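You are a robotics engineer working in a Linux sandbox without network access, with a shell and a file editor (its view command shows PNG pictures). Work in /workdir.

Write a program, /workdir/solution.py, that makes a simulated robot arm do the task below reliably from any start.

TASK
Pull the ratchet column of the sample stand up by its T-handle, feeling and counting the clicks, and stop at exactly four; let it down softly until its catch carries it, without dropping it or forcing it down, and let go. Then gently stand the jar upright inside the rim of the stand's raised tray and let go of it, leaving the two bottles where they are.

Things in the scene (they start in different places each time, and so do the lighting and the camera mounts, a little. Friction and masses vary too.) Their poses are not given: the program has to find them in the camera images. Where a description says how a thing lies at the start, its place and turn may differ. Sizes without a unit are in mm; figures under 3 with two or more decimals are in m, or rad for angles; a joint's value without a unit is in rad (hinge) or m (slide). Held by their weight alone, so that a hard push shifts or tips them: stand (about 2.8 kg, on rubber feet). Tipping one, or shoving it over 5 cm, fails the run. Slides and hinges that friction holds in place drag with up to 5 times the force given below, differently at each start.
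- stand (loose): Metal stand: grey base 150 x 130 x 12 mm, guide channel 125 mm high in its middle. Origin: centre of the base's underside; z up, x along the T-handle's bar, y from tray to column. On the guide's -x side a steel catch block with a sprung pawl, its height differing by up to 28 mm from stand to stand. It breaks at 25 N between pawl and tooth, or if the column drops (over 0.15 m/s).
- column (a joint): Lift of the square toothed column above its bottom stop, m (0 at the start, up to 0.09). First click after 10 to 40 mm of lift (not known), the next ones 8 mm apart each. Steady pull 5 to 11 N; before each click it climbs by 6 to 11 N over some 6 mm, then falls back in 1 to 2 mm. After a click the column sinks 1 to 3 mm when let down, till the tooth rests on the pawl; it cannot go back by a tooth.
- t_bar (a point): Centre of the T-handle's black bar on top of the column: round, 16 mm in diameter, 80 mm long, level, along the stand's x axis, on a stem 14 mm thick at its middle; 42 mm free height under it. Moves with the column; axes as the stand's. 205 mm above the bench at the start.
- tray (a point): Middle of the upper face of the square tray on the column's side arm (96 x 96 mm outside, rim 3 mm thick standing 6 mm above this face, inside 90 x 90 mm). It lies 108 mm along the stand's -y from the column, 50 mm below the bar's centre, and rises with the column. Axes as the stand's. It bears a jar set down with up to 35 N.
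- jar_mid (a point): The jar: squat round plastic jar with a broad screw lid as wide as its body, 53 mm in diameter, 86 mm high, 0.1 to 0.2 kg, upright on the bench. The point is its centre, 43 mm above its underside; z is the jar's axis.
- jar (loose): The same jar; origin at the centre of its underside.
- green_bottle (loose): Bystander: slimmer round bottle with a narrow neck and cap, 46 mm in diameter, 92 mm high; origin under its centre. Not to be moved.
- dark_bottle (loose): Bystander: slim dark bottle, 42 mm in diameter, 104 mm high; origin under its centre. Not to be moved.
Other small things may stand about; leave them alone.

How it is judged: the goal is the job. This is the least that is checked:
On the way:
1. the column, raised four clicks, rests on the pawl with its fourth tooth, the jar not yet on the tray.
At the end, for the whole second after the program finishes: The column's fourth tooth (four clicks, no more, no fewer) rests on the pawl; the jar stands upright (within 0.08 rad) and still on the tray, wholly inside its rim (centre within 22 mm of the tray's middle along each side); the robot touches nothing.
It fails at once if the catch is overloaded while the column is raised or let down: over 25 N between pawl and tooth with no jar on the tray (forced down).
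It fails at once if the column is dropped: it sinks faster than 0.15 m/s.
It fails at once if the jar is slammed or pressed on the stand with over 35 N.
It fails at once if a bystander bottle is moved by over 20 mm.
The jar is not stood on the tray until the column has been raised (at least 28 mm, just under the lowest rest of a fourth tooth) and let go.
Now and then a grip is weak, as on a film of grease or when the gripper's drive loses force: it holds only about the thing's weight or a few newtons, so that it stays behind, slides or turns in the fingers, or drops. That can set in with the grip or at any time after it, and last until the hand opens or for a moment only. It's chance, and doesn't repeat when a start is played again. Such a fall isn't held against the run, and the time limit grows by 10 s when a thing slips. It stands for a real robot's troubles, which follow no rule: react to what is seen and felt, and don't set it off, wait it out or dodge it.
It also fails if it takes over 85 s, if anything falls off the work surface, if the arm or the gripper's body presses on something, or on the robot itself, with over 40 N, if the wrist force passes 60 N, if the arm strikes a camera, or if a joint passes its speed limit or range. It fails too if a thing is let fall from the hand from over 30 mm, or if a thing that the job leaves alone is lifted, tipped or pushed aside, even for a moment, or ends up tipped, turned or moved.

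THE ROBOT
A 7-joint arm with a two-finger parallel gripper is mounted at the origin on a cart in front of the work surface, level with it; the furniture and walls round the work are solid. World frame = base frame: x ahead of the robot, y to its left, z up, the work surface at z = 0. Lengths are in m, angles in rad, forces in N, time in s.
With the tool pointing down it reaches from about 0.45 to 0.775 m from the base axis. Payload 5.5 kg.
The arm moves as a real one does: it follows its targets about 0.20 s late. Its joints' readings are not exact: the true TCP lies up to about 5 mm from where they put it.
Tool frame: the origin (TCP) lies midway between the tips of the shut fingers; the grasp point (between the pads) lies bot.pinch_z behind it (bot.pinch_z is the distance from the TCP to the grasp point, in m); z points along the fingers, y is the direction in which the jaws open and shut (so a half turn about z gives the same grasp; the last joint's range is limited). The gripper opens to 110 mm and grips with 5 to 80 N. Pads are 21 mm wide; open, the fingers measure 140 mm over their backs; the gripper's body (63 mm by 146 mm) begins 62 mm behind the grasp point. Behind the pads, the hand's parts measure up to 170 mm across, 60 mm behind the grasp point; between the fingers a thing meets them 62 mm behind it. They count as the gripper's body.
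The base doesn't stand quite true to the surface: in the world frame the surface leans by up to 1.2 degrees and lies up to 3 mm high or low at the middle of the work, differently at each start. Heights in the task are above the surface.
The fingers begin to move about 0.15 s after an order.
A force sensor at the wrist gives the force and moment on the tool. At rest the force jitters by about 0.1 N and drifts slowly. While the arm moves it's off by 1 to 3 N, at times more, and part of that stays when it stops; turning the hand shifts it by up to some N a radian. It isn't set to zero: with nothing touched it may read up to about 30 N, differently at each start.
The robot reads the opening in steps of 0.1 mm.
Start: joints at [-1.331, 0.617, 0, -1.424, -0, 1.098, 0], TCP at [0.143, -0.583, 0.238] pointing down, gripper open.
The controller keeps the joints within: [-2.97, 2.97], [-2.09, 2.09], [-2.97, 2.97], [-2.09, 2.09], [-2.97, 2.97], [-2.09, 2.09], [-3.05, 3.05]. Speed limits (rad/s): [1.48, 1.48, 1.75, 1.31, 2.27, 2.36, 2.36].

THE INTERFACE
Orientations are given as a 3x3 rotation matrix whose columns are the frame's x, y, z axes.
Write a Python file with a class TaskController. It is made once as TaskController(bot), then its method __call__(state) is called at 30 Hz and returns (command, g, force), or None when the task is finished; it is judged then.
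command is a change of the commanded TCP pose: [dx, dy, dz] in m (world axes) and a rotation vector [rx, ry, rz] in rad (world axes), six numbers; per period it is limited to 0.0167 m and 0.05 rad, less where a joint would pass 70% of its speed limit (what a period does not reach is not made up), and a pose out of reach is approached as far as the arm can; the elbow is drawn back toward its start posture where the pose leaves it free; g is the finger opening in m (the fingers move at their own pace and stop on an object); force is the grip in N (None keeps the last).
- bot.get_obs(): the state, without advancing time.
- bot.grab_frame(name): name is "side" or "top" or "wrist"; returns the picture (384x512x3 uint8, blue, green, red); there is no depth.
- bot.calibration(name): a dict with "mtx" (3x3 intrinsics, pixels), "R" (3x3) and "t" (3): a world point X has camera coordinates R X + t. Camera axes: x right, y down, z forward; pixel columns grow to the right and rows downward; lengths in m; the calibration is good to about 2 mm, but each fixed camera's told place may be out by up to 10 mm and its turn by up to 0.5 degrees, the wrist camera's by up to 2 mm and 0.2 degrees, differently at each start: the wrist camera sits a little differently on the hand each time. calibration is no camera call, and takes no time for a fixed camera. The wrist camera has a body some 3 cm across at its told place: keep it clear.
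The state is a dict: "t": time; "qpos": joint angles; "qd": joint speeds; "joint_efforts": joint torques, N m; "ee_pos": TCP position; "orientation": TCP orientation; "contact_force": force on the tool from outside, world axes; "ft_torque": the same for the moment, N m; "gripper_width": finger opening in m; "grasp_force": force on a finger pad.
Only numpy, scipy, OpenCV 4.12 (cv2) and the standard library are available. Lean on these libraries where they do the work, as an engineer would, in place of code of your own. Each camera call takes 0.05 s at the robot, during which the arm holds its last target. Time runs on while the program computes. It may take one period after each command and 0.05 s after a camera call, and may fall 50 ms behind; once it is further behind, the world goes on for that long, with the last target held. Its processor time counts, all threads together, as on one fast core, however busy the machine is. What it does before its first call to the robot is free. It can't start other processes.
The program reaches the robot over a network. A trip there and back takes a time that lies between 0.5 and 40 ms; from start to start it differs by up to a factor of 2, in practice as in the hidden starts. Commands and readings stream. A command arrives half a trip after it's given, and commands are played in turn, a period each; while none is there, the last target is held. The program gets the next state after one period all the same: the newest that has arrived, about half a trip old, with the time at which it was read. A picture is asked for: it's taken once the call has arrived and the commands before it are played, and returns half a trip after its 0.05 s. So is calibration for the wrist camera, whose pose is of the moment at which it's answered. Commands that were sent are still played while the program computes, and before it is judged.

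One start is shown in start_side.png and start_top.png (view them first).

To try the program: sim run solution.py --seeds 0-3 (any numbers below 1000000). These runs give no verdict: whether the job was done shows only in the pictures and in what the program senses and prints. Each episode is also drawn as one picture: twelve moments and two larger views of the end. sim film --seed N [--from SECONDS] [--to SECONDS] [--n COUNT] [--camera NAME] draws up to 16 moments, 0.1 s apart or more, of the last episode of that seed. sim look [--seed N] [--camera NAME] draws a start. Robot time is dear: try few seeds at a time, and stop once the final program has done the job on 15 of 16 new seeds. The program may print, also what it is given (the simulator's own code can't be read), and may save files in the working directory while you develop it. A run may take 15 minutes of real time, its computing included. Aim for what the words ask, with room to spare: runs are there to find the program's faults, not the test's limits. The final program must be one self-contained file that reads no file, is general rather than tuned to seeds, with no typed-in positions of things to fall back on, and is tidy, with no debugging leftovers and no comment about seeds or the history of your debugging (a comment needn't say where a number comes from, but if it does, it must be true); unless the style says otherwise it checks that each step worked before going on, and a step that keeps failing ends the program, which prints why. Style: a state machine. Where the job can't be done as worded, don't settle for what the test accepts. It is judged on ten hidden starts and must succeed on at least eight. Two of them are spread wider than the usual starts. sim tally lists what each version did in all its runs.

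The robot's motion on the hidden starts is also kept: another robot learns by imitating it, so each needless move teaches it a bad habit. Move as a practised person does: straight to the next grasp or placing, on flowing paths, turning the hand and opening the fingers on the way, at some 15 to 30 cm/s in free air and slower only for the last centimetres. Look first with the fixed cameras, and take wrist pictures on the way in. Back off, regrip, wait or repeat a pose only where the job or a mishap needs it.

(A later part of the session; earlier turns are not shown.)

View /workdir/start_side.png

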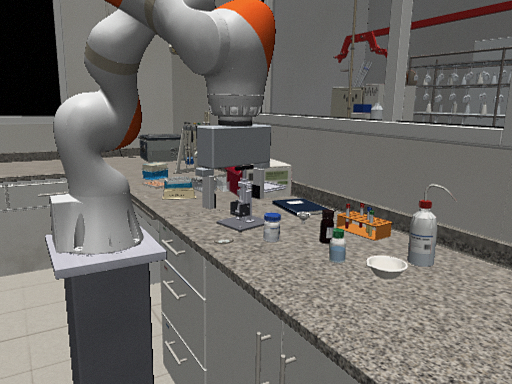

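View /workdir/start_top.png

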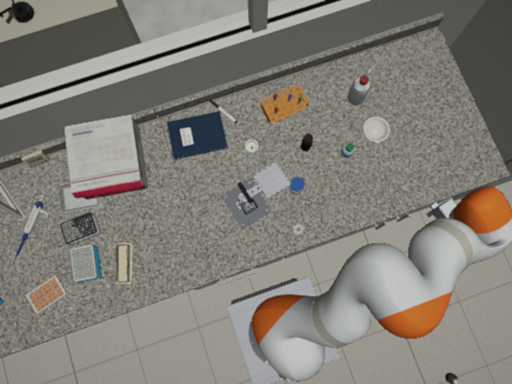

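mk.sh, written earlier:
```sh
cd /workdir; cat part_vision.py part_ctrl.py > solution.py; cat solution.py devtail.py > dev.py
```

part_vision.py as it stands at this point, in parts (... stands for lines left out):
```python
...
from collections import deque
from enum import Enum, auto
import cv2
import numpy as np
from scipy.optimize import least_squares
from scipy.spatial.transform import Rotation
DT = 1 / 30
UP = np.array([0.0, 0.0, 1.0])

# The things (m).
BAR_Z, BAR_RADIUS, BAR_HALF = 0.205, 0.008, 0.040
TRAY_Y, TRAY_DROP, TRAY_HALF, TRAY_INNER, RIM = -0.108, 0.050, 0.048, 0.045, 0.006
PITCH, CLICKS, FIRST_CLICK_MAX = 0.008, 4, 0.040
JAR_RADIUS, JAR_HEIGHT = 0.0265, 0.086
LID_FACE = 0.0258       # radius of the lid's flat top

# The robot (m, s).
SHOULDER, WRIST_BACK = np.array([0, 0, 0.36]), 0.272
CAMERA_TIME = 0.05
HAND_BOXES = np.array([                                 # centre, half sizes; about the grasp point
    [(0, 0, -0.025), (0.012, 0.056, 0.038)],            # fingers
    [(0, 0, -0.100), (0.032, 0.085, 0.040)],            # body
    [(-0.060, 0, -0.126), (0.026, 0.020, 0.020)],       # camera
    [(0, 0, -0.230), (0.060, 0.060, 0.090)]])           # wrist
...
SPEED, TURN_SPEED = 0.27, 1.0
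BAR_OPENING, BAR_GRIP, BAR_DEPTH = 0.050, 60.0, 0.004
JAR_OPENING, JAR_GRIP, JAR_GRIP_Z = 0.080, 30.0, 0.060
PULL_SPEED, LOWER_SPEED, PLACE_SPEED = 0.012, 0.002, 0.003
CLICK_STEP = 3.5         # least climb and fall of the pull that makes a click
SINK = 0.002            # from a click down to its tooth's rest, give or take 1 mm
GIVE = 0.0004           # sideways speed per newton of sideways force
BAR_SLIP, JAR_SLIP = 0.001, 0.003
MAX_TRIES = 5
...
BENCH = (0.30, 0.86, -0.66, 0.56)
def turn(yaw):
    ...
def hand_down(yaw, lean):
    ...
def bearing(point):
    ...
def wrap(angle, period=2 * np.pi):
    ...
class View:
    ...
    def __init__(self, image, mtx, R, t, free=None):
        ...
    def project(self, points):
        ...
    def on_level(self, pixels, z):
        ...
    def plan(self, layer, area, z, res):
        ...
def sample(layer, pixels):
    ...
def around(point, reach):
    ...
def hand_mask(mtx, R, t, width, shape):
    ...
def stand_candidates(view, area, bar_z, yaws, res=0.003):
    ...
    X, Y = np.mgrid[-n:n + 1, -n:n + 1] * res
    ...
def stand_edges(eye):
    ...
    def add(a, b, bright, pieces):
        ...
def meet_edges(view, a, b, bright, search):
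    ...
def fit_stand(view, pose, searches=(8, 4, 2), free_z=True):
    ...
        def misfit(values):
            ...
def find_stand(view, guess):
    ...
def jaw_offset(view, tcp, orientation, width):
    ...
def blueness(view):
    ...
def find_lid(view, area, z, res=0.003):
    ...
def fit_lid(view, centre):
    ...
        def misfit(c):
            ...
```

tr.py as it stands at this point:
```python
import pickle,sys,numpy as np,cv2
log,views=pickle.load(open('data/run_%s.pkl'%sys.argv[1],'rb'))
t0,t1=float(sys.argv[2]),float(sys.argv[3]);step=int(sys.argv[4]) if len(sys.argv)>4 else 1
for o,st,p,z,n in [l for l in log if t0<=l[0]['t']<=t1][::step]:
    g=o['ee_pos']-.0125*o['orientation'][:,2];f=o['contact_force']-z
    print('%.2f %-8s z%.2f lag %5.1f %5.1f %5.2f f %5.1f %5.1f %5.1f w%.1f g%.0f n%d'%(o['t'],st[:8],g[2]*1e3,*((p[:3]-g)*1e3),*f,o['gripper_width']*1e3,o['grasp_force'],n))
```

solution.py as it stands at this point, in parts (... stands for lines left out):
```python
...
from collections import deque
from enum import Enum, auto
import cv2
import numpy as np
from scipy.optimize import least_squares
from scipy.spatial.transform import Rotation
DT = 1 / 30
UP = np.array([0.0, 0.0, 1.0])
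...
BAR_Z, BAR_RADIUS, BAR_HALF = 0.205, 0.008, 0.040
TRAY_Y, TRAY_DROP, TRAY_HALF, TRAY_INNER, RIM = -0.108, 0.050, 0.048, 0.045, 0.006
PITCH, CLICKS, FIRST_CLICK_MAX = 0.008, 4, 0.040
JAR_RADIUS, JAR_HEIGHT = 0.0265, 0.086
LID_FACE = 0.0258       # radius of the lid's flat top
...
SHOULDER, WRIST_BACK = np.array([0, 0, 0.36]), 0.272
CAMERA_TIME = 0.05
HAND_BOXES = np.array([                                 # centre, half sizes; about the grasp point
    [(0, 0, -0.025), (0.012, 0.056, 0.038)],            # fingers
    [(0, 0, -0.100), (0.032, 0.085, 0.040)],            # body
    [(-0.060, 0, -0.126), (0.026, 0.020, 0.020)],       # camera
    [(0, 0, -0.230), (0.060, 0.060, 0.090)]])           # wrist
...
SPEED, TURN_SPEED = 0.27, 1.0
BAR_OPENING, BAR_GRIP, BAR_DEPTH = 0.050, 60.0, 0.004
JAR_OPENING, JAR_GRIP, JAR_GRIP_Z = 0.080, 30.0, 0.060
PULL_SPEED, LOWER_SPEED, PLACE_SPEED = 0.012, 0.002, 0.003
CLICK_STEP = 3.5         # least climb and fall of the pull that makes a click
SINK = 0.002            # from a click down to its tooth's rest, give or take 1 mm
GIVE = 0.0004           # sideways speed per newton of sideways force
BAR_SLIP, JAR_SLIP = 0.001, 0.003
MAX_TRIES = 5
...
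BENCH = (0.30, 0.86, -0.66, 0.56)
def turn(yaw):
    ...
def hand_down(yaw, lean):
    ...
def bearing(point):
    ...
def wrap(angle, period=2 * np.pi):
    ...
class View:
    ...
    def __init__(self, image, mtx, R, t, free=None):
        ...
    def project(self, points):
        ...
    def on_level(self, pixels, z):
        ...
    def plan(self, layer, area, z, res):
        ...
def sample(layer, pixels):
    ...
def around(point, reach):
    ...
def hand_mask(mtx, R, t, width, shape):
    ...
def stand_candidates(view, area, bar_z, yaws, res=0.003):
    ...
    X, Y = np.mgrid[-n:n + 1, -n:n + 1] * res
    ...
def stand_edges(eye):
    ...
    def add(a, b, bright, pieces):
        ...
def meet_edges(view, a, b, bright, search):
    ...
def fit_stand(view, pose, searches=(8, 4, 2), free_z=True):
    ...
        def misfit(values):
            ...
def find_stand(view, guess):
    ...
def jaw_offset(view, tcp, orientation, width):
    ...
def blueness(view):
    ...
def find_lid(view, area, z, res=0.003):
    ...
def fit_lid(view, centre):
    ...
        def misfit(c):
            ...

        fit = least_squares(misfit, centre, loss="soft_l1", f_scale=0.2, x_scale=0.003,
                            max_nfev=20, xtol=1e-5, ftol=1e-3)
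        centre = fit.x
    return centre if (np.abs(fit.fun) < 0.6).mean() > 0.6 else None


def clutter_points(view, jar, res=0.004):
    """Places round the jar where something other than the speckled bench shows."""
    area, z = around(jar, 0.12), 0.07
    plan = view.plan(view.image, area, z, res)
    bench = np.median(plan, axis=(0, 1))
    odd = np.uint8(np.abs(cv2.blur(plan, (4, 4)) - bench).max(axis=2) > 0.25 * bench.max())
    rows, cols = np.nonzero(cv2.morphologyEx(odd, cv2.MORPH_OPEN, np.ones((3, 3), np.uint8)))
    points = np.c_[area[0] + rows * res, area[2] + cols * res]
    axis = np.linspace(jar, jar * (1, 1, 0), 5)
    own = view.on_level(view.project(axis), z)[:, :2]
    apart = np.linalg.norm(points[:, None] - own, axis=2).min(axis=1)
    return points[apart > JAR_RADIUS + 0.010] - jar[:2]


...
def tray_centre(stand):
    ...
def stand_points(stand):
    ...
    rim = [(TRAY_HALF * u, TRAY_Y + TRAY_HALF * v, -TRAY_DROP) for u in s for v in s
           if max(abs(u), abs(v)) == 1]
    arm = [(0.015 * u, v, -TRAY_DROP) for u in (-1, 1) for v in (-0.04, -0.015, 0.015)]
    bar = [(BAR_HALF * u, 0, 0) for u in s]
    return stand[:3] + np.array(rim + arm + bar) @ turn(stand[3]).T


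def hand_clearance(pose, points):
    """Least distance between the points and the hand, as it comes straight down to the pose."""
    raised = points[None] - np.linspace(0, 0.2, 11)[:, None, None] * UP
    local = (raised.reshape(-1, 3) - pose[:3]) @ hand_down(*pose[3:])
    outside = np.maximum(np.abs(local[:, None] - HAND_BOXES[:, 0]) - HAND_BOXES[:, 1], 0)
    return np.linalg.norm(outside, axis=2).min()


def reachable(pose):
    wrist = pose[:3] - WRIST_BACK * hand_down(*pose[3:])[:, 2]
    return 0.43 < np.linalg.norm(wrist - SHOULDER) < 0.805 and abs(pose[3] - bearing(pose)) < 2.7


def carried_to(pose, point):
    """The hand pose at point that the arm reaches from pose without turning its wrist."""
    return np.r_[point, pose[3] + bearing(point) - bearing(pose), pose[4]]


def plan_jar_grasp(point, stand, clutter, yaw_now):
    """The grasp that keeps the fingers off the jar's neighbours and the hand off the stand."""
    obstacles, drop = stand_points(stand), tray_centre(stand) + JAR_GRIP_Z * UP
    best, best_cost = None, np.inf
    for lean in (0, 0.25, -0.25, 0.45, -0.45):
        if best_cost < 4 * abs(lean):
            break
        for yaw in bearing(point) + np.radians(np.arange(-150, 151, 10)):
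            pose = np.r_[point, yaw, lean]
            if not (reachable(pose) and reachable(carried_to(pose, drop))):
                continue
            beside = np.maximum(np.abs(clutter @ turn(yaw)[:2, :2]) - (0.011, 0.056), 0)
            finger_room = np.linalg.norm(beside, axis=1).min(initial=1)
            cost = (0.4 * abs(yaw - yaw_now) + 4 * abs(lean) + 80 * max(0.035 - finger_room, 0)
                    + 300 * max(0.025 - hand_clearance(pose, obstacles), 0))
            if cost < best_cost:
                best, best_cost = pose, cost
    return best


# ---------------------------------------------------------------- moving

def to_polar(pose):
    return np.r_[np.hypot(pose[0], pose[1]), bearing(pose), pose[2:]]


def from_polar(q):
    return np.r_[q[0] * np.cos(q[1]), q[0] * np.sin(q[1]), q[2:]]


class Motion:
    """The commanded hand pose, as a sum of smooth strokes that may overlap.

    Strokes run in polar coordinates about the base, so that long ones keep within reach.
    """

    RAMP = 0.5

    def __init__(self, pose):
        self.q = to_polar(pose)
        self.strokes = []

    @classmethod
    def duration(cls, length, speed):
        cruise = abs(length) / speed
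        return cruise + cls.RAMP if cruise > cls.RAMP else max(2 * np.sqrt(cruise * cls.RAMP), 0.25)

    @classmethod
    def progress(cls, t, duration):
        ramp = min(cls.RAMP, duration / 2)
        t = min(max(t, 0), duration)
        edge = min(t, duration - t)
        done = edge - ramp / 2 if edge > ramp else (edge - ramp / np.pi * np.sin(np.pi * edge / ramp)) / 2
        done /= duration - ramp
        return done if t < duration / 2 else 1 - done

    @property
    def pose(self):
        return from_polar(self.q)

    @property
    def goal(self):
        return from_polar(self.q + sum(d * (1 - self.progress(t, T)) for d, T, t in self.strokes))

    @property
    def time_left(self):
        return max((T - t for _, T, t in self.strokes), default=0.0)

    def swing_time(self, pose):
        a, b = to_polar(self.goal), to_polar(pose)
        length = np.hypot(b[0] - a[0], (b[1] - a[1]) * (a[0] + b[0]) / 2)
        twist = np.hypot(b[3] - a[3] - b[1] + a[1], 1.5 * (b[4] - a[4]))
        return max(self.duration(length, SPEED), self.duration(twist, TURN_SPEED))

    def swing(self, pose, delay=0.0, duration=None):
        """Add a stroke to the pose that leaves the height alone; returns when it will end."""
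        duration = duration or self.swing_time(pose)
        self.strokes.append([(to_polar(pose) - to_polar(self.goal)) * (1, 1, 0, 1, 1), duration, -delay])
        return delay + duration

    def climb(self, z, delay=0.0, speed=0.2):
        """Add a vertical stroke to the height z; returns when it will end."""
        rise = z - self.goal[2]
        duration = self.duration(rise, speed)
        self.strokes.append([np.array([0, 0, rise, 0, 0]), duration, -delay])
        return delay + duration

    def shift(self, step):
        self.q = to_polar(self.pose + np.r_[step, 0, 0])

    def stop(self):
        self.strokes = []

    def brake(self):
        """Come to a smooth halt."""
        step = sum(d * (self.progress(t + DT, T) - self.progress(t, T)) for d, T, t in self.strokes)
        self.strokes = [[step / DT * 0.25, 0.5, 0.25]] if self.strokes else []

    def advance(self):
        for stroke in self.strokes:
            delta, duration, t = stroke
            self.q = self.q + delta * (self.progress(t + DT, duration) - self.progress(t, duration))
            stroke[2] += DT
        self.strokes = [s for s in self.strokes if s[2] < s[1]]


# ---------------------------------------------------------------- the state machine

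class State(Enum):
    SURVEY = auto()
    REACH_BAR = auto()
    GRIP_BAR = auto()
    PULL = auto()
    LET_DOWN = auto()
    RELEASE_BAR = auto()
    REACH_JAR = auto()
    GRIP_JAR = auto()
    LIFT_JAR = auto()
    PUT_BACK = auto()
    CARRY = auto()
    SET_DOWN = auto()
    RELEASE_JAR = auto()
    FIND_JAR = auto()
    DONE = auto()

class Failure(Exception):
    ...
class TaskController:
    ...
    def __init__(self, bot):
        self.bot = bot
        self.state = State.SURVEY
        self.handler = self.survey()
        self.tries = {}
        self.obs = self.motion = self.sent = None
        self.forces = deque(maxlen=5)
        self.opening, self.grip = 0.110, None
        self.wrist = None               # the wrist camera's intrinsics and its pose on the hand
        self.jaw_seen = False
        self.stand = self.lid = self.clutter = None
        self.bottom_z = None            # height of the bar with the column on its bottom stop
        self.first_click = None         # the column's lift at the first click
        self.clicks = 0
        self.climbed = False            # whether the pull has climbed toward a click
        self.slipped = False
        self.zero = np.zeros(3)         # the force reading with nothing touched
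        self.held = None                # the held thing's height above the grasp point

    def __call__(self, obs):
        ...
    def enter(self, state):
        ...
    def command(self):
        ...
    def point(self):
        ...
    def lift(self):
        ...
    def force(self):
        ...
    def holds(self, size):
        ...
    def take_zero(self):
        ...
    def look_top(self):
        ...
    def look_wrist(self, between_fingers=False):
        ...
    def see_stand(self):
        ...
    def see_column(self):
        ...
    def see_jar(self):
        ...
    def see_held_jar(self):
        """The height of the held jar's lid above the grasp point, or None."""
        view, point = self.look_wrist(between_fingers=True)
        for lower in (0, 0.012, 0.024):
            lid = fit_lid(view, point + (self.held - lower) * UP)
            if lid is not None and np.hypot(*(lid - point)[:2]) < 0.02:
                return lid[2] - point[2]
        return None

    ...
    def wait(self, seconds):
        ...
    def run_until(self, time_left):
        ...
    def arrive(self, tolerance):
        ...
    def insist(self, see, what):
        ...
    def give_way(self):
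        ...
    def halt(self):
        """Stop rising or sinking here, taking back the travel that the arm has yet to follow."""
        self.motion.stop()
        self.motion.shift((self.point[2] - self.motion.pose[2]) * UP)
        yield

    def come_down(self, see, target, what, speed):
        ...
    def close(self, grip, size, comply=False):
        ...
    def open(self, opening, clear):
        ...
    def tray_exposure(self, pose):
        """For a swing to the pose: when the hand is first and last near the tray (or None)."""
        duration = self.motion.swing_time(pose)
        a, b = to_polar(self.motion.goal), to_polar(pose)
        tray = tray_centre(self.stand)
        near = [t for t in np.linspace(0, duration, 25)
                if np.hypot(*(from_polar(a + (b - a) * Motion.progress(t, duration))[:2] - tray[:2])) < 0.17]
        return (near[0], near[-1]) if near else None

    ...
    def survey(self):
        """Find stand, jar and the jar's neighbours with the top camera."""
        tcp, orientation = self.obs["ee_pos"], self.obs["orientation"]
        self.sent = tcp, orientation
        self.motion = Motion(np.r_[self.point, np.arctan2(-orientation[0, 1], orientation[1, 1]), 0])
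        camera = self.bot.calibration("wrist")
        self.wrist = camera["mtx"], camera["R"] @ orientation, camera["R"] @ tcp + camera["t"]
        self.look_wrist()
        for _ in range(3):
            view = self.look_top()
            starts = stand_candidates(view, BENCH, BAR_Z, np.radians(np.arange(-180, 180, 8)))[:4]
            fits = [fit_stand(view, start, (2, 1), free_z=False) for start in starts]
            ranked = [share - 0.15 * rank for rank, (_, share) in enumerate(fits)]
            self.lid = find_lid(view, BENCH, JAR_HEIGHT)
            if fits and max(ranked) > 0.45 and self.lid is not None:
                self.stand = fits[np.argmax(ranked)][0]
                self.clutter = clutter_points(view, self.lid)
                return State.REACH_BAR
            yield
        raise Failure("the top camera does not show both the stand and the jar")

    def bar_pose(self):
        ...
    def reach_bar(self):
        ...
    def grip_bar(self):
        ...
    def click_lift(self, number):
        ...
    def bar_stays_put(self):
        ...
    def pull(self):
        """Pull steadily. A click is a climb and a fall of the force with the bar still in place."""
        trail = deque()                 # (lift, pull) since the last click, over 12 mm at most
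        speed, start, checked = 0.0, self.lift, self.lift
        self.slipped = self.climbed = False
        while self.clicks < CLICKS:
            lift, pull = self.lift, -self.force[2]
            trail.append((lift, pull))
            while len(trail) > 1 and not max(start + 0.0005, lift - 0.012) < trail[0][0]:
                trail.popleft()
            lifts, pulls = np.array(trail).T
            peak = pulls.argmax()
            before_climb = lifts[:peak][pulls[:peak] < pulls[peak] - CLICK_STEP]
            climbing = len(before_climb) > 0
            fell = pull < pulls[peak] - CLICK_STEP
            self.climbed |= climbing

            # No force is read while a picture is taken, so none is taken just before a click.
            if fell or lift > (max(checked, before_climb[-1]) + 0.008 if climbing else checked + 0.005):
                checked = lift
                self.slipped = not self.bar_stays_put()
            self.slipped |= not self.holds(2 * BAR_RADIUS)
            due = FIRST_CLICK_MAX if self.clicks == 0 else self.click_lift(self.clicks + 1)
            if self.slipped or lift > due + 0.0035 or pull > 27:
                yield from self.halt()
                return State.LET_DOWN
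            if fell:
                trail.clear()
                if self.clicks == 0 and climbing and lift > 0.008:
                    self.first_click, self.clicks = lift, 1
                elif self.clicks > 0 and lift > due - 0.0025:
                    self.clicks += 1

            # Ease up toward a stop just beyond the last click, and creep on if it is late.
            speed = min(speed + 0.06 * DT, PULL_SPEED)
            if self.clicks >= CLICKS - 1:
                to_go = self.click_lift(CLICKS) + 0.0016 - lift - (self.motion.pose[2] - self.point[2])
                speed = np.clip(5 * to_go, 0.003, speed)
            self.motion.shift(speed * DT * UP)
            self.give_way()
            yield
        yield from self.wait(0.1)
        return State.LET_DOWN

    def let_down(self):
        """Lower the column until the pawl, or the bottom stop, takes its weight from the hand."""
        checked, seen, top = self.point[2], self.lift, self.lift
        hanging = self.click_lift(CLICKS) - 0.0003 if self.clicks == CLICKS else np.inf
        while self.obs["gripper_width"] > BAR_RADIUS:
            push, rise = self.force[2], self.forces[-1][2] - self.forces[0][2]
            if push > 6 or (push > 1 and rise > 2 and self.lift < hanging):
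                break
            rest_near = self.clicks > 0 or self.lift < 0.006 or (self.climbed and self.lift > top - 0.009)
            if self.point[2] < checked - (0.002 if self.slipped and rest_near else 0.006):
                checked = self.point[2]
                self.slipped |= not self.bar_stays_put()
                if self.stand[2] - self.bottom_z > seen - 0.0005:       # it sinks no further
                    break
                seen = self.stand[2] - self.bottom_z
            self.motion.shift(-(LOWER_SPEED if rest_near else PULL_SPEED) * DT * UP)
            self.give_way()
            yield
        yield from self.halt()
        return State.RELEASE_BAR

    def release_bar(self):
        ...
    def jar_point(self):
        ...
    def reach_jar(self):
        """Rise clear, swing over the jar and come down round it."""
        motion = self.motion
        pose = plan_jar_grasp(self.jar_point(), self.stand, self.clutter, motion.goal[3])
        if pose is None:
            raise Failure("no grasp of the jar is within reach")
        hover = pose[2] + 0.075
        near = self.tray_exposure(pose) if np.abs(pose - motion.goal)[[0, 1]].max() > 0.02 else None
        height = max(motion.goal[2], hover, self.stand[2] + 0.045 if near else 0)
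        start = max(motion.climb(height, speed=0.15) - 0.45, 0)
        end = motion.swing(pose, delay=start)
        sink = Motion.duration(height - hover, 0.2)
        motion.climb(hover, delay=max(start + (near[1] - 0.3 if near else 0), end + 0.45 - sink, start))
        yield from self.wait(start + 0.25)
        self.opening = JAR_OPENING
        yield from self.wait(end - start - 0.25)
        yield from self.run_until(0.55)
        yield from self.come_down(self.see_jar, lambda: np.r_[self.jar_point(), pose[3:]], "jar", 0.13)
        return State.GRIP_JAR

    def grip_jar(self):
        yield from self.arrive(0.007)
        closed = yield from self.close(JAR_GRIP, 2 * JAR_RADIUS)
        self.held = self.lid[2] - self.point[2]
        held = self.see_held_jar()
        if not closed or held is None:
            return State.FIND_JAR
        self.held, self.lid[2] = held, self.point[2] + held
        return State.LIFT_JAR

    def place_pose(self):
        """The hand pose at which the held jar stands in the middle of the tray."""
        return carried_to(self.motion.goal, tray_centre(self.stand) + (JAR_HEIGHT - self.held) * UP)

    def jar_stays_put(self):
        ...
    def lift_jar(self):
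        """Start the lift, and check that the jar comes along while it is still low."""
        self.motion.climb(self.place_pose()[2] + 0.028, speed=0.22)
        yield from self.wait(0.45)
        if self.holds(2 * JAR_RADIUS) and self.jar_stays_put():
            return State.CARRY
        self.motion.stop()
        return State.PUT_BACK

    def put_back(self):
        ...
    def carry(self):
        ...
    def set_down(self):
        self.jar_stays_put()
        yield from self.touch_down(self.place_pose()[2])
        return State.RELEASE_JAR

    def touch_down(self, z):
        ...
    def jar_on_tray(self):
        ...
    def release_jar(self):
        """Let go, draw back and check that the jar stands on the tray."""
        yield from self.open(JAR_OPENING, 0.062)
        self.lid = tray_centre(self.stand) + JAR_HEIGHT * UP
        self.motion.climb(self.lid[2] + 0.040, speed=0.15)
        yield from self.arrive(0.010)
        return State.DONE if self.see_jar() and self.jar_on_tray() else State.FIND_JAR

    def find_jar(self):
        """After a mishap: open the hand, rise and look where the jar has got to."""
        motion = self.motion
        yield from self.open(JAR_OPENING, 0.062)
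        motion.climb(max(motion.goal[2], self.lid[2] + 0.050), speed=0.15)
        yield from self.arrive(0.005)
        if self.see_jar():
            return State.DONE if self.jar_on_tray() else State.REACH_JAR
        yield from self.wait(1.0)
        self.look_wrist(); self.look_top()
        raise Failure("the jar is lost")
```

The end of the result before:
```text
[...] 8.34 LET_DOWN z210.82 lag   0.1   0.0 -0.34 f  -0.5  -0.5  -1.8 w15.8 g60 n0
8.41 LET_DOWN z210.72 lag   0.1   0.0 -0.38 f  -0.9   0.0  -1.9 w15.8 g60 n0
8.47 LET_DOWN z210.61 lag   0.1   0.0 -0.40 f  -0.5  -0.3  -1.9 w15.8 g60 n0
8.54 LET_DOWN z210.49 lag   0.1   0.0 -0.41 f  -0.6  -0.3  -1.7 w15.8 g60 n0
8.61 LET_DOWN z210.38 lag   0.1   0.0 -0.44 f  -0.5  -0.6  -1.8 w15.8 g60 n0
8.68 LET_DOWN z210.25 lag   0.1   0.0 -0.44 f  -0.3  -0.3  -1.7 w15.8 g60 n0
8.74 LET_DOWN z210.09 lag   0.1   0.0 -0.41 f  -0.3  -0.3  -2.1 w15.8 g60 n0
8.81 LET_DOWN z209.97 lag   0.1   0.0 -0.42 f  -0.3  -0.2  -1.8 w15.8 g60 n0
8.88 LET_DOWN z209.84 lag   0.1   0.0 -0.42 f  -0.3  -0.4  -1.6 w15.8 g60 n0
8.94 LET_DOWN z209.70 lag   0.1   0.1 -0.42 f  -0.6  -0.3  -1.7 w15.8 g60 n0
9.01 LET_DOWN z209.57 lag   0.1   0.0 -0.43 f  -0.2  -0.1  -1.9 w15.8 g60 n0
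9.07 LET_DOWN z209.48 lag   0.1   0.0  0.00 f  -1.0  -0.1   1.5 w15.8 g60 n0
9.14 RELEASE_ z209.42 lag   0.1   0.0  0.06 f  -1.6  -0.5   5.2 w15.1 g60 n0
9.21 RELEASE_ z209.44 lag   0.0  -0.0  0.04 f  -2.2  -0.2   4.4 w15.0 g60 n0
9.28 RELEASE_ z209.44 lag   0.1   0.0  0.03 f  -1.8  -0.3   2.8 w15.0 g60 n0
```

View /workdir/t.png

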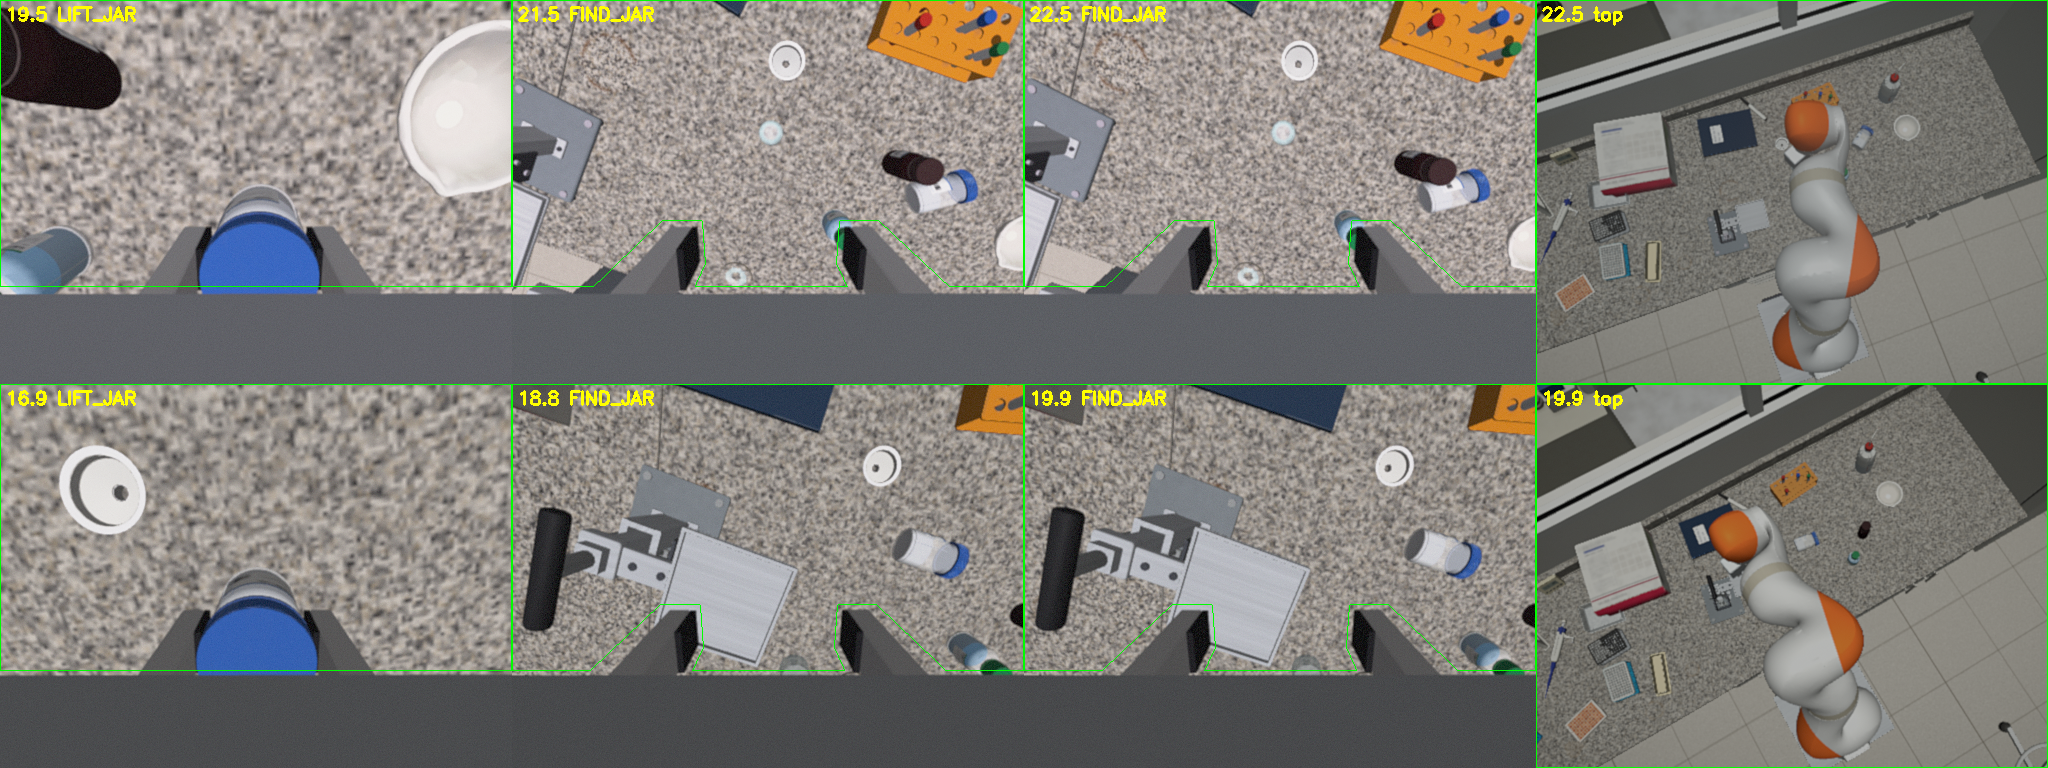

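```bash
cd /workdir; python3 - <<'E'
def rep(a,b):
    global s
    assert s.count(a)==1,(a,s.count(a)); s=s.replace(a,b)
def span(a,b,new):
    global s
    i=s.index(a);j=s.index(b,i) if b else len(s);s=s[:i]+new+s[j:]
s=open('part_vision.py').read()
rep("SHOULDER, WRIST_BACK = np.array([0, 0, 0.36]), 0.272","SHOULDER_Z, UPPER_ARM, FOREARM, WRIST_TO_GRASP = 0.36, 0.42, 0.40, 0.272")
rep("JAR_RADIUS, JAR_HEIGHT = 0.0265, 0.086","JAR_RADIUS, JAR_HEIGHT, BOTTLE_HEIGHT = 0.0265, 0.086, 0.104")
s+='''
def find_fallen_jar(view, area, z, res=0.003):
    """A jar on its side, as a blue band at the end of a pale body: (x, y, z, heading of the lid)."""
    blue = np.clip(view.plan(blueness(view) * view.free, area, z, res), 0, 0.4) / 0.4
    grey = view.plan(view.grey * view.free, area, z, res)
    pale = np.clip(grey / np.median(view.grey[view.free > 0]) - 0.9, 0, 0.25) / 0.25 * (1 - blue)
    n = int(0.06 / res)
    X, Y = np.mgrid[-n:n + 1, -n:n + 1] * res
    best, best_score = None, 0.15
    for heading in np.radians(np.arange(-180, 180, 6)):
        c, s = np.cos(heading), np.sin(heading)
        u, v = X * c + Y * s, np.abs(Y * c - X * s)
        band = (np.abs(u - 0.035) < 0.008) & (v < 0.025)
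        halo = (np.abs(u - 0.035) < 0.020) & (v < 0.036) & ~band
        body = (np.abs(u + 0.008) < 0.033) & (v < 0.022)
        lid = cv2.filter2D(blue, -1, np.float32(band / band.sum() - halo / halo.sum()))
        score = lid * cv2.filter2D(pale, -1, np.float32(body / body.sum()))
        _, score, _, (col, row) = cv2.minMaxLoc(score)
        if score > best_score:
            best, best_score = np.array([area[0] + row * res, area[2] + col * res, z, heading]), score
    return best

'''
open('part_vision.py','w').write(s)

s=open('part_ctrl.py').read()
span("def clutter_points","# -------",'''def clutter_points(view, bottom, top, res=0.004):
    """Places round the jar, given by its axis, where something else than the bench shows."""
    area, z = around(top, 0.16), 0.06
    plan = view.plan(view.image, area, z, res)
    free = cv2.erode(view.plan(view.free, area, z, res), np.ones((5, 5))) > 0.99
    bench = np.median(plan[free], axis=0)
    odd = np.uint8(free & (np.abs(cv2.blur(plan, (4, 4)) - bench).max(axis=2) > 0.25 * bench.max()))
    rows, cols = np.nonzero(cv2.morphologyEx(odd, cv2.MORPH_OPEN, np.ones((3, 3), np.uint8)))
    points = np.c_[area[0] + rows * res, area[2] + cols * res]
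    own = view.on_level(view.project(np.linspace(bottom, top, 7)), z)[:, :2]
    apart = np.linalg.norm(points[:, None] - own, axis=2).min(axis=1)
    return points[apart > JAR_RADIUS + 0.010] - top[:2]


''')
span("def hand_clearance","# -------",'''def hand_clearance(pose, points):
    """Least distance between the points and the hand, as it comes straight down to the pose."""
    lowered = points[None] - np.linspace(0, 0.2, 11)[:, None, None] * UP
    local = (lowered.reshape(-1, 3) - pose[:3]) @ hand_down(*pose[3:])
    outside = np.maximum(np.abs(local[:, None] - HAND_BOXES[:, 0]) - HAND_BOXES[:, 1], 0)
    return np.linalg.norm(outside, axis=2).min(initial=1)


def finger_room(yaw, clutter):
    """Least distance between the open fingers and the clutter, given about the grasp point."""
    beside = np.maximum(np.abs(clutter @ turn(yaw)[:2, :2]) - (0.011, 0.056), 0)
    return np.linalg.norm(beside, axis=1).min(initial=1)


def reachable(pose):
    """Whether the arm, elbow up, takes this pose well away from joint limits and singularities."""
    orientation = hand_down(*pose[3:])
    wrist = pose[:3] - WRIST_TO_GRASP * orientation[:, 2]
    out, up = np.hypot(*wrist[:2]), wrist[2] - SHOULDER_Z
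    elbow = np.arccos(np.clip((out**2 + up**2 - UPPER_ARM**2 - FOREARM**2) / (2 * UPPER_ARM * FOREARM), -1, 1))
    shoulder = np.arctan2(out, up) - np.arctan2(FOREARM * np.sin(elbow), UPPER_ARM + FOREARM * np.cos(elbow))
    forearm = Rotation.from_euler("ZY", (bearing(wrist), shoulder + elbow)).as_matrix()
    roll, pitch, spin = Rotation.from_matrix(forearm.T @ orientation).as_euler("ZYZ")
    return (0.3 < elbow < 2.07 and 0.3 < pitch < 2.0 and abs(roll) < 2.6
            and abs(spin) < 2.8 and abs(pose[3] - bearing(pose)) < np.pi)


def path(start, end, count):
    """Poses along a swing."""
    return [from_polar(q) for q in np.linspace(to_polar(start), to_polar(end), count)]


def plan_jar_grasp(point, stand, clutter, yaw_now):
    """The grasp that keeps the fingers off the jar's neighbours and the hand off the stand.

    Returns it with the hand's yaw and lean over the tray, or None.
    """
    obstacles, over_tray = stand_points(stand), tray_centre(stand) + (JAR_GRIP_Z + 0.03) * UP
    best, best_cost = None, np.inf
    for lean in (0, 0.25, -0.25, 0.45, -0.45):
        for yaw in bearing(point) + np.radians(np.arange(-150, 151, 10)):
            pose = np.r_[point, yaw, lean]
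            cost = 0.4 * abs(yaw - yaw_now) + 4 * abs(lean)
            if cost < best_cost:
                cost += 80 * max(0.035 - finger_room(yaw, clutter), 0)
                cost += 300 * max(0.025 - hand_clearance(pose, obstacles), 0)
            place = np.r_[over_tray, yaw + bearing(over_tray) - bearing(point), lean]
            if cost < best_cost and reachable(pose) and reachable(place):
                best, best_cost = (pose, place[3:]), cost
    return best


def plan_fallen_grasp(jar, stand, clutter, now):
    """A leaning grasp of a fallen jar, from which a quarter turn about the jaws rights it.

    Returns it with the hand's yaw and lean over the tray, or None.
    """
    obstacles, over_tray = stand_points(stand), tray_centre(stand) + JAR_HEIGHT / 2 * UP
    neighbours = np.c_[clutter + jar[:2], np.full(len(clutter), BOTTLE_HEIGHT)][::4]
    options = []
    for side in (1, -1):
        yaw = bearing(jar) + wrap(jar[3] + (side < 0) * np.pi - bearing(jar))
        for lean in (0.3, 0.55, 0.8):
            pose = np.r_[jar[:3], yaw, side * lean]
            above = np.r_[jar[:2], now[2], pose[3:]]
            if (finger_room(yaw, clutter) == 0 or hand_clearance(pose, np.r_[obstacles, neighbours]) < 0.008
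                    or not all(map(reachable, [pose] + path(now, above, 5)[1:]))):
                continue
            for place_yaw in bearing(over_tray) + np.radians(np.arange(-150, 151, 30)):
                place = np.r_[over_tray, place_yaw, side * (lean - np.pi / 2)]
                options.append((abs(yaw - now[3]) + abs(place_yaw - yaw) - 2 * lean, pose, place))
    for _, pose, place in sorted(options, key=lambda option: option[0]):
        way = path(np.r_[pose[:2], place[2], pose[3:]], place, 9)
        if all(reachable(p) and hand_clearance(p, obstacles) > 0.015 for p in way):
            return pose, place[3:]
    return None


''')
rep("    FIND_JAR = auto()\n","    FIND_JAR = auto()\n    PICK_FALLEN = auto()\n")
rep("        self.stand = self.lid = self.clutter = None\n","""        self.stand = None
        self.lid = None                 # centre of the standing jar's upper face
        self.fallen = None              # pose of the jar if it has fallen over
        self.clutter = None
        self.bench_z = 0.0              # height of the bench where the jar stood
        self.over_tray = None           # the hand's yaw and lean for setting the jar down
        self.off_centre = np.zeros(3)   # from the grasp point to the held jar's axis, in tool axes
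""")
rep("clutter_points(view, self.lid)","clutter_points(view, self.lid * (1, 1, 0), self.lid)")
rep('''                return lid[2] - point[2]
''','''                self.off_centre = ((lid - point) * (1, 1, 0)) @ self.obs["orientation"]
                return lid[2] - point[2]
''')
rep('''        """Stop rising or sinking here, taking back the travel that the arm has yet to follow."""
        self.motion.stop()
        self.motion.shift((self.point[2] - self.motion.pose[2]) * UP)''','''        """Stop sinking, and take back the travel that the arm has yet to follow."""
        self.motion.stop()
        self.motion.shift(max(self.point[2] - self.motion.pose[2], 0) * UP)''')
rep('''                yield from self.halt()
                return State.LET_DOWN''','''                return State.LET_DOWN''')
rep('''        checked, seen, top = self.point[2], self.lift, self.lift
''','''        if self.slipped:
            for _ in self.wait(0.25):
                if self.force[2] > 6:
                    return State.RELEASE_BAR
                yield
            self.bar_stays_put()
        checked, seen, top = self.point[2], self.lift, self.lift
''')
rep('''        pose = plan_jar_grasp(self.jar_point(), self.stand, self.clutter, motion.goal[3])
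        if pose is None:
            raise Failure("no grasp of the jar is within reach")
''','''        plan = plan_jar_grasp(self.jar_point(), self.stand, self.clutter, motion.goal[3])
        if plan is None:
            raise Failure("no grasp of the jar is within reach")
        pose, self.over_tray = plan
''')
rep('''        return State.LIFT_JAR
''','''        if self.lid[2] < 1.5 * JAR_HEIGHT:
            self.bench_z = self.lid[2] - JAR_HEIGHT
        return State.LIFT_JAR
''')
rep('''        return carried_to(self.motion.goal, tray_centre(self.stand) + (JAR_HEIGHT - self.held) * UP)''','''        axis = hand_down(*self.over_tray) @ self.off_centre
        return np.r_[tray_centre(self.stand) - axis + (JAR_HEIGHT - self.held) * UP, self.over_tray]''')
rep('''        self.jar_stays_put()
        yield from self.touch_down(self.place_pose()[2])''','''        """Take a last look at how the jar sits in the fingers, and lower it onto the tray."""
        if abs(self.over_tray[1]) > 0.6:
            yield from self.arrive(0.002)
        self.jar_stays_put()
        self.motion.swing(self.place_pose(), duration=0.4)
        yield from self.touch_down(self.place_pose()[2])''')
span("    def find_jar(self):",None,'''    def find_jar(self):
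        """After a mishap: open the hand, and look from ever further up where the jar has got to."""
        motion = self.motion
        yield from self.open(JAR_OPENING, 0.062)
        motion.climb(max(motion.goal[2], self.lid[2] + 0.045), speed=0.15)
        yield from self.arrive(0.008)
        if self.see_jar():
            return State.DONE if self.jar_on_tray() else State.REACH_JAR

        rise = motion.climb(max(motion.goal[2], self.stand[2] + 0.07))
        motion.swing(np.r_[motion.goal[:4], 0], delay=rise)
        for place in (motion.goal[:2], self.lid[:2], self.stand[:2]):
            motion.swing(np.r_[place, 0, bearing(place), 0] if motion.time_left == 0 else motion.goal)
            yield from self.arrive(0.003)
            view, _ = self.look_wrist()
            for z in (self.bench_z, tray_centre(self.stand)[2]):
                lid = find_lid(view, BENCH, z + JAR_HEIGHT)
                lid = None if lid is None else fit_lid(view, lid)
                if lid is not None and abs(lid[2] - z - JAR_HEIGHT) < 0.015:
                    self.lid, self.clutter = lid, clutter_points(view, lid - JAR_HEIGHT * UP, lid)
                    return State.DONE if self.jar_on_tray() else State.REACH_JAR
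            self.fallen = find_fallen_jar(view, around(place, 0.33), self.bench_z + JAR_RADIUS, 0.004)
            if self.fallen is not None:
                return State.PICK_FALLEN
        raise Failure("the jar is lost")

    def pick_fallen(self):
        """Look at the fallen jar from straight above until it lies still, then pick it up."""
        print("The jar has fallen over; picking it up.")
        motion = self.motion
        outward = bearing(self.fallen)
        motion.swing(np.r_[self.fallen[:3] - turn(outward) @ (0.05, 0, 0), outward, 0])
        yield from self.arrive(0.002)
        for attempt in range(12):
            view, _ = self.look_wrist()
            last, jar = self.fallen, find_fallen_jar(view, around(self.fallen, 0.12), self.fallen[2], 0.002)
            if jar is None:
                return State.FIND_JAR
            self.fallen = jar
            if attempt > 0 and np.hypot(*(jar - last)[:2]) < 0.003:
                break
            yield from self.wait(0.4)
        half = turn(jar[3]) @ (0.03, 0, 0)
        clutter = clutter_points(view, jar[:3] - half, jar[:3] + half) + half[:2]
        plan = plan_fallen_grasp(jar, self.stand, clutter, motion.goal)
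        if plan is None:
            raise Failure("the fallen jar cannot be reached without touching its neighbours")
        pose, self.over_tray = plan
        motion.climb(pose[2] + 0.002, delay=motion.swing(pose) - 0.2, speed=0.18)
        yield from self.arrive(0.004)
        self.lid = jar[:3] + JAR_HEIGHT * UP
        if not (yield from self.close(JAR_GRIP, 2 * JAR_RADIUS)):
            return State.FIND_JAR
        self.held, self.off_centre = JAR_HEIGHT / 2, np.zeros(3)
        motion.climb(self.place_pose()[2] + 0.035, speed=0.18)
        yield from self.run_until(0.5)
        return State.CARRY
''')
rep('''        motion.swing(np.r_[motion.goal[:4], 0], delay=rise)
        for place in (motion.goal[:2], self.lid[:2], self.stand[:2]):
            motion.swing(np.r_[place, 0, bearing(place), 0] if motion.time_left == 0 else motion.goal)
''','''        for place in (motion.goal[:2], self.lid[:2], self.stand[:2]):
            motion.swing(np.r_[place, 0, bearing(place), 0], delay=motion.time_left)
''')
rep("        rise = motion.climb(max","        motion.climb(max")
span("        a, b = to_polar(self.motion.goal), to_polar(pose)\n        tray","        return (near[0]",'''        way = np.array(path(self.motion.goal, pose, 41))
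        close = np.linalg.norm(way[:, :2] - tray_centre(self.stand)[:2], axis=1) < 0.17
        near = [t for t in np.linspace(0, duration, 25) if close[round(40 * Motion.progress(t, duration))]]
''')
open('part_ctrl.py','w').write(s)
E
sh mk.sh
cat > t4.py <<'E'
from solution import *
import pickle,time
np.set_printoptions(suppress=True,precision=3,linewidth=160)
O=[]
for f,t0 in(('220527352',21),('220523688',18)):
    log,views=pickle.load(open('data/run_%s.pkl'%f,'rb'))
    for t,st,im,mtx,R,tt,free,p in views:
        if t>t0 and p is not None:
            v=View(im,mtx,R,tt,np.float32(free));c=time.process_time()
            j=find_fallen_jar(v,around(p,.33),.0265,.004);print(j,time.process_time()-c,find_lid(v,BENCH,.086))
            j=find_fallen_jar(v,around(j,.12),.0265,.002);print(j)
            h=turn(j[3])@(.043,0,0);q=np.int32(v.project(np.array([j[:3]-h,j[:3]+h])));im=im.copy();cv2.line(im,q[0],q[1],(0,0,255))
            cl=clutter_points(v,j[:3]-.7*h,j[:3]+.7*h)+.7*h[:2]
            for x in v.project(np.c_[cl+j[:2],np.full(len(cl),.06)]): cv2.circle(im,np.int32(x),0,(0,255,0))
            O.append(cv2.resize(im,None,fx=1.8,fy=1.8));break
cv2.imwrite('t.png',np.hstack(O))
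log,views=pickle.load(open('data/run_220440983.pkl','rb'))
for t,st,im,mtx,R,tt,free,p in views:
    v=View(im,mtx,R,tt,np.float32(free))
    if 'JAR' in st or st=='SET_DOWN':
        l=fit_lid(v,p+.025*UP) if st in('GRIP_JAR','LIFT_JAR','SET_DOWN') else fit_lid(v,find_lid(v,around(p,.1),.086 if st=='REACH_JAR' else p[2]-.04))
        print(t,st,p*1e3,None if l is None else l*1e3)
import glob
for f in sorted(glob.glob('data/run_2203*')):
    log,_=pickle.load(open(f,'rb'));qd=np.abs([l[0]['qd'] for l in log])/[1.48,1.48,1.75,1.31,2.27,2.36,2.36];i,j=np.unravel_index(qd.argmax(),qd.shape);print(qd.max().round(2),j,log[i][1],log[i][2],all(reachable(l[2]) for l in log[::5]))
E
python3 t4.py; python3 tr.py 220440983 21.5 22.7 2
```

View /workdir/t.png

```text
[ 0.606 -0.434  0.026 -0.733] 0.15284669899999992 [ 0.621 -0.408  0.086]
[ 0.604 -0.436  0.026 -0.733]
[ 0.575 -0.242  0.026 -1.78 ] 0.14686644599999998 [ 0.579 -0.225  0.086]
[ 0.577 -0.244  0.026 -1.78 ]
16.3417 REACH_JAR [ 591.727 -313.659  215.201] [ 593.054 -324.753   80.413]
17.05 REACH_JAR [ 592.871 -324.751  113.946] [ 592.874 -325.002   78.447]
18.0333 GRIP_JAR [ 592.891 -325.02    52.713] [ 592.98  -325.198   78.611]
18.575 LIFT_JAR [ 592.738 -324.951   70.053] [ 592.884 -325.055   95.807]
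20.1917 SET_DOWN [ 599.626 -126.719  275.051] [ 599.86  -126.737  300.999]
23.4 RELEASE_JAR [594.5   -94.293 308.647] [597.758 -96.183 274.14 ]
0.29 0 REACH_JAR [ 0.597 -0.179  0.236 -0.154  0.   ] True
0.41 6 REACH_JAR [ 0.603 -0.274  0.263  0.592  0.   ] True
0.34 3 CARRY [ 0.539 -0.175  0.311  0.386  0.   ] True
0.29 0 REACH_JAR [ 0.464 -0.38   0.245 -0.215  0.   ] True
0.49 3 CARRY [ 0.509 -0.075  0.297  0.564  0.   ] True
0.31 0 REACH_JAR [ 0.419 -0.476  0.238  0.16   0.   ] True
0.53 3 CARRY [ 0.482 -0.14   0.291 -0.446  0.   ] True
0.29 0 REACH_JAR [ 0.479 -0.321  0.248 -0.301  0.   ] True
21.50 SET_DOWN z249.36 lag   0.1  -0.0 -0.79 f  -0.2   0.2  -0.2 w50.1 g33 n4
21.57 SET_DOWN z249.11 lag   0.0  -0.0 -0.74 f  -0.0   0.2  -0.0 w50.1 g33 n4
21.63 SET_DOWN z248.88 lag   0.1  -0.0 -0.72 f   0.2   0.0  -0.3 w50.1 g33 n4
21.70 SET_DOWN z248.65 lag   0.1  -0.0 -0.69 f  -0.0  -0.2  -0.4 w50.1 g33 n4
21.77 SET_DOWN z248.48 lag   0.0  -0.0 -0.71 f  -0.1  -0.1  -0.0 w50.1 g33 n4
21.83 SET_DOWN z248.25 lag   0.1   0.0 -0.69 f   0.5   0.2  -0.3 w50.1 g33 n4
21.90 SET_DOWN z248.05 lag   0.1   0.0 -0.68 f   0.1   0.1  -0.3 w50.1 g33 n4
21.97 SET_DOWN z247.87 lag   0.0  -0.0 -0.71 f  -0.1  -0.2  -0.4 w50.1 g33 n4
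22.03 SET_DOWN z247.66 lag   0.1  -0.0 -0.69 f  -0.2   0.0  -0.1 w50.1 g33 n4
22.10 SET_DOWN z247.46 lag   0.1   0.0 -0.70 f   0.1  -0.2   1.7 w50.1 g33 n4
22.17 RELEASE_ z247.37 lag  -0.0   0.0  0.08 f  -0.3  -0.3   4.1 w50.1 g33 n4
22.23 RELEASE_ z247.29 lag  -0.0   0.0  0.15 f  -0.7  -0.4   5.7 w50.1 g33 n4
22.30 RELEASE_ z247.34 lag  -0.0   0.0  0.11 f  -0.4   0.1   4.0 w50.1 g33 n4
22.37 RELEASE_ z247.34 lag   0.0  -0.0  0.11 f  -0.4   0.2   0.4 w53.2 g0 n4
22.43 RELEASE_ z247.35 lag   0.0  -0.0  0.12 f  -0.1   0.3   1.4 w70.8 g0 n4
22.50 RELEASE_ z247.41 lag   0.0  -0.0  0.56 f  -0.1   0.1   1.4 w77.8 g0 n4
22.57 RELEASE_ z247.44 lag   0.0   0.0  2.30 f  -0.1   0.1   1.0 w79.4 g0 n4
22.63 RELEASE_ z247.55 lag   0.0   0.0  5.83 f  -0.0  -0.1   1.0 w79.9 g0 n4
22.70 RELEASE_ z248.10 lag   0.0  -0.0 10.97 f  -0.2   0.4   0.9 w80.0 g0 n4
```

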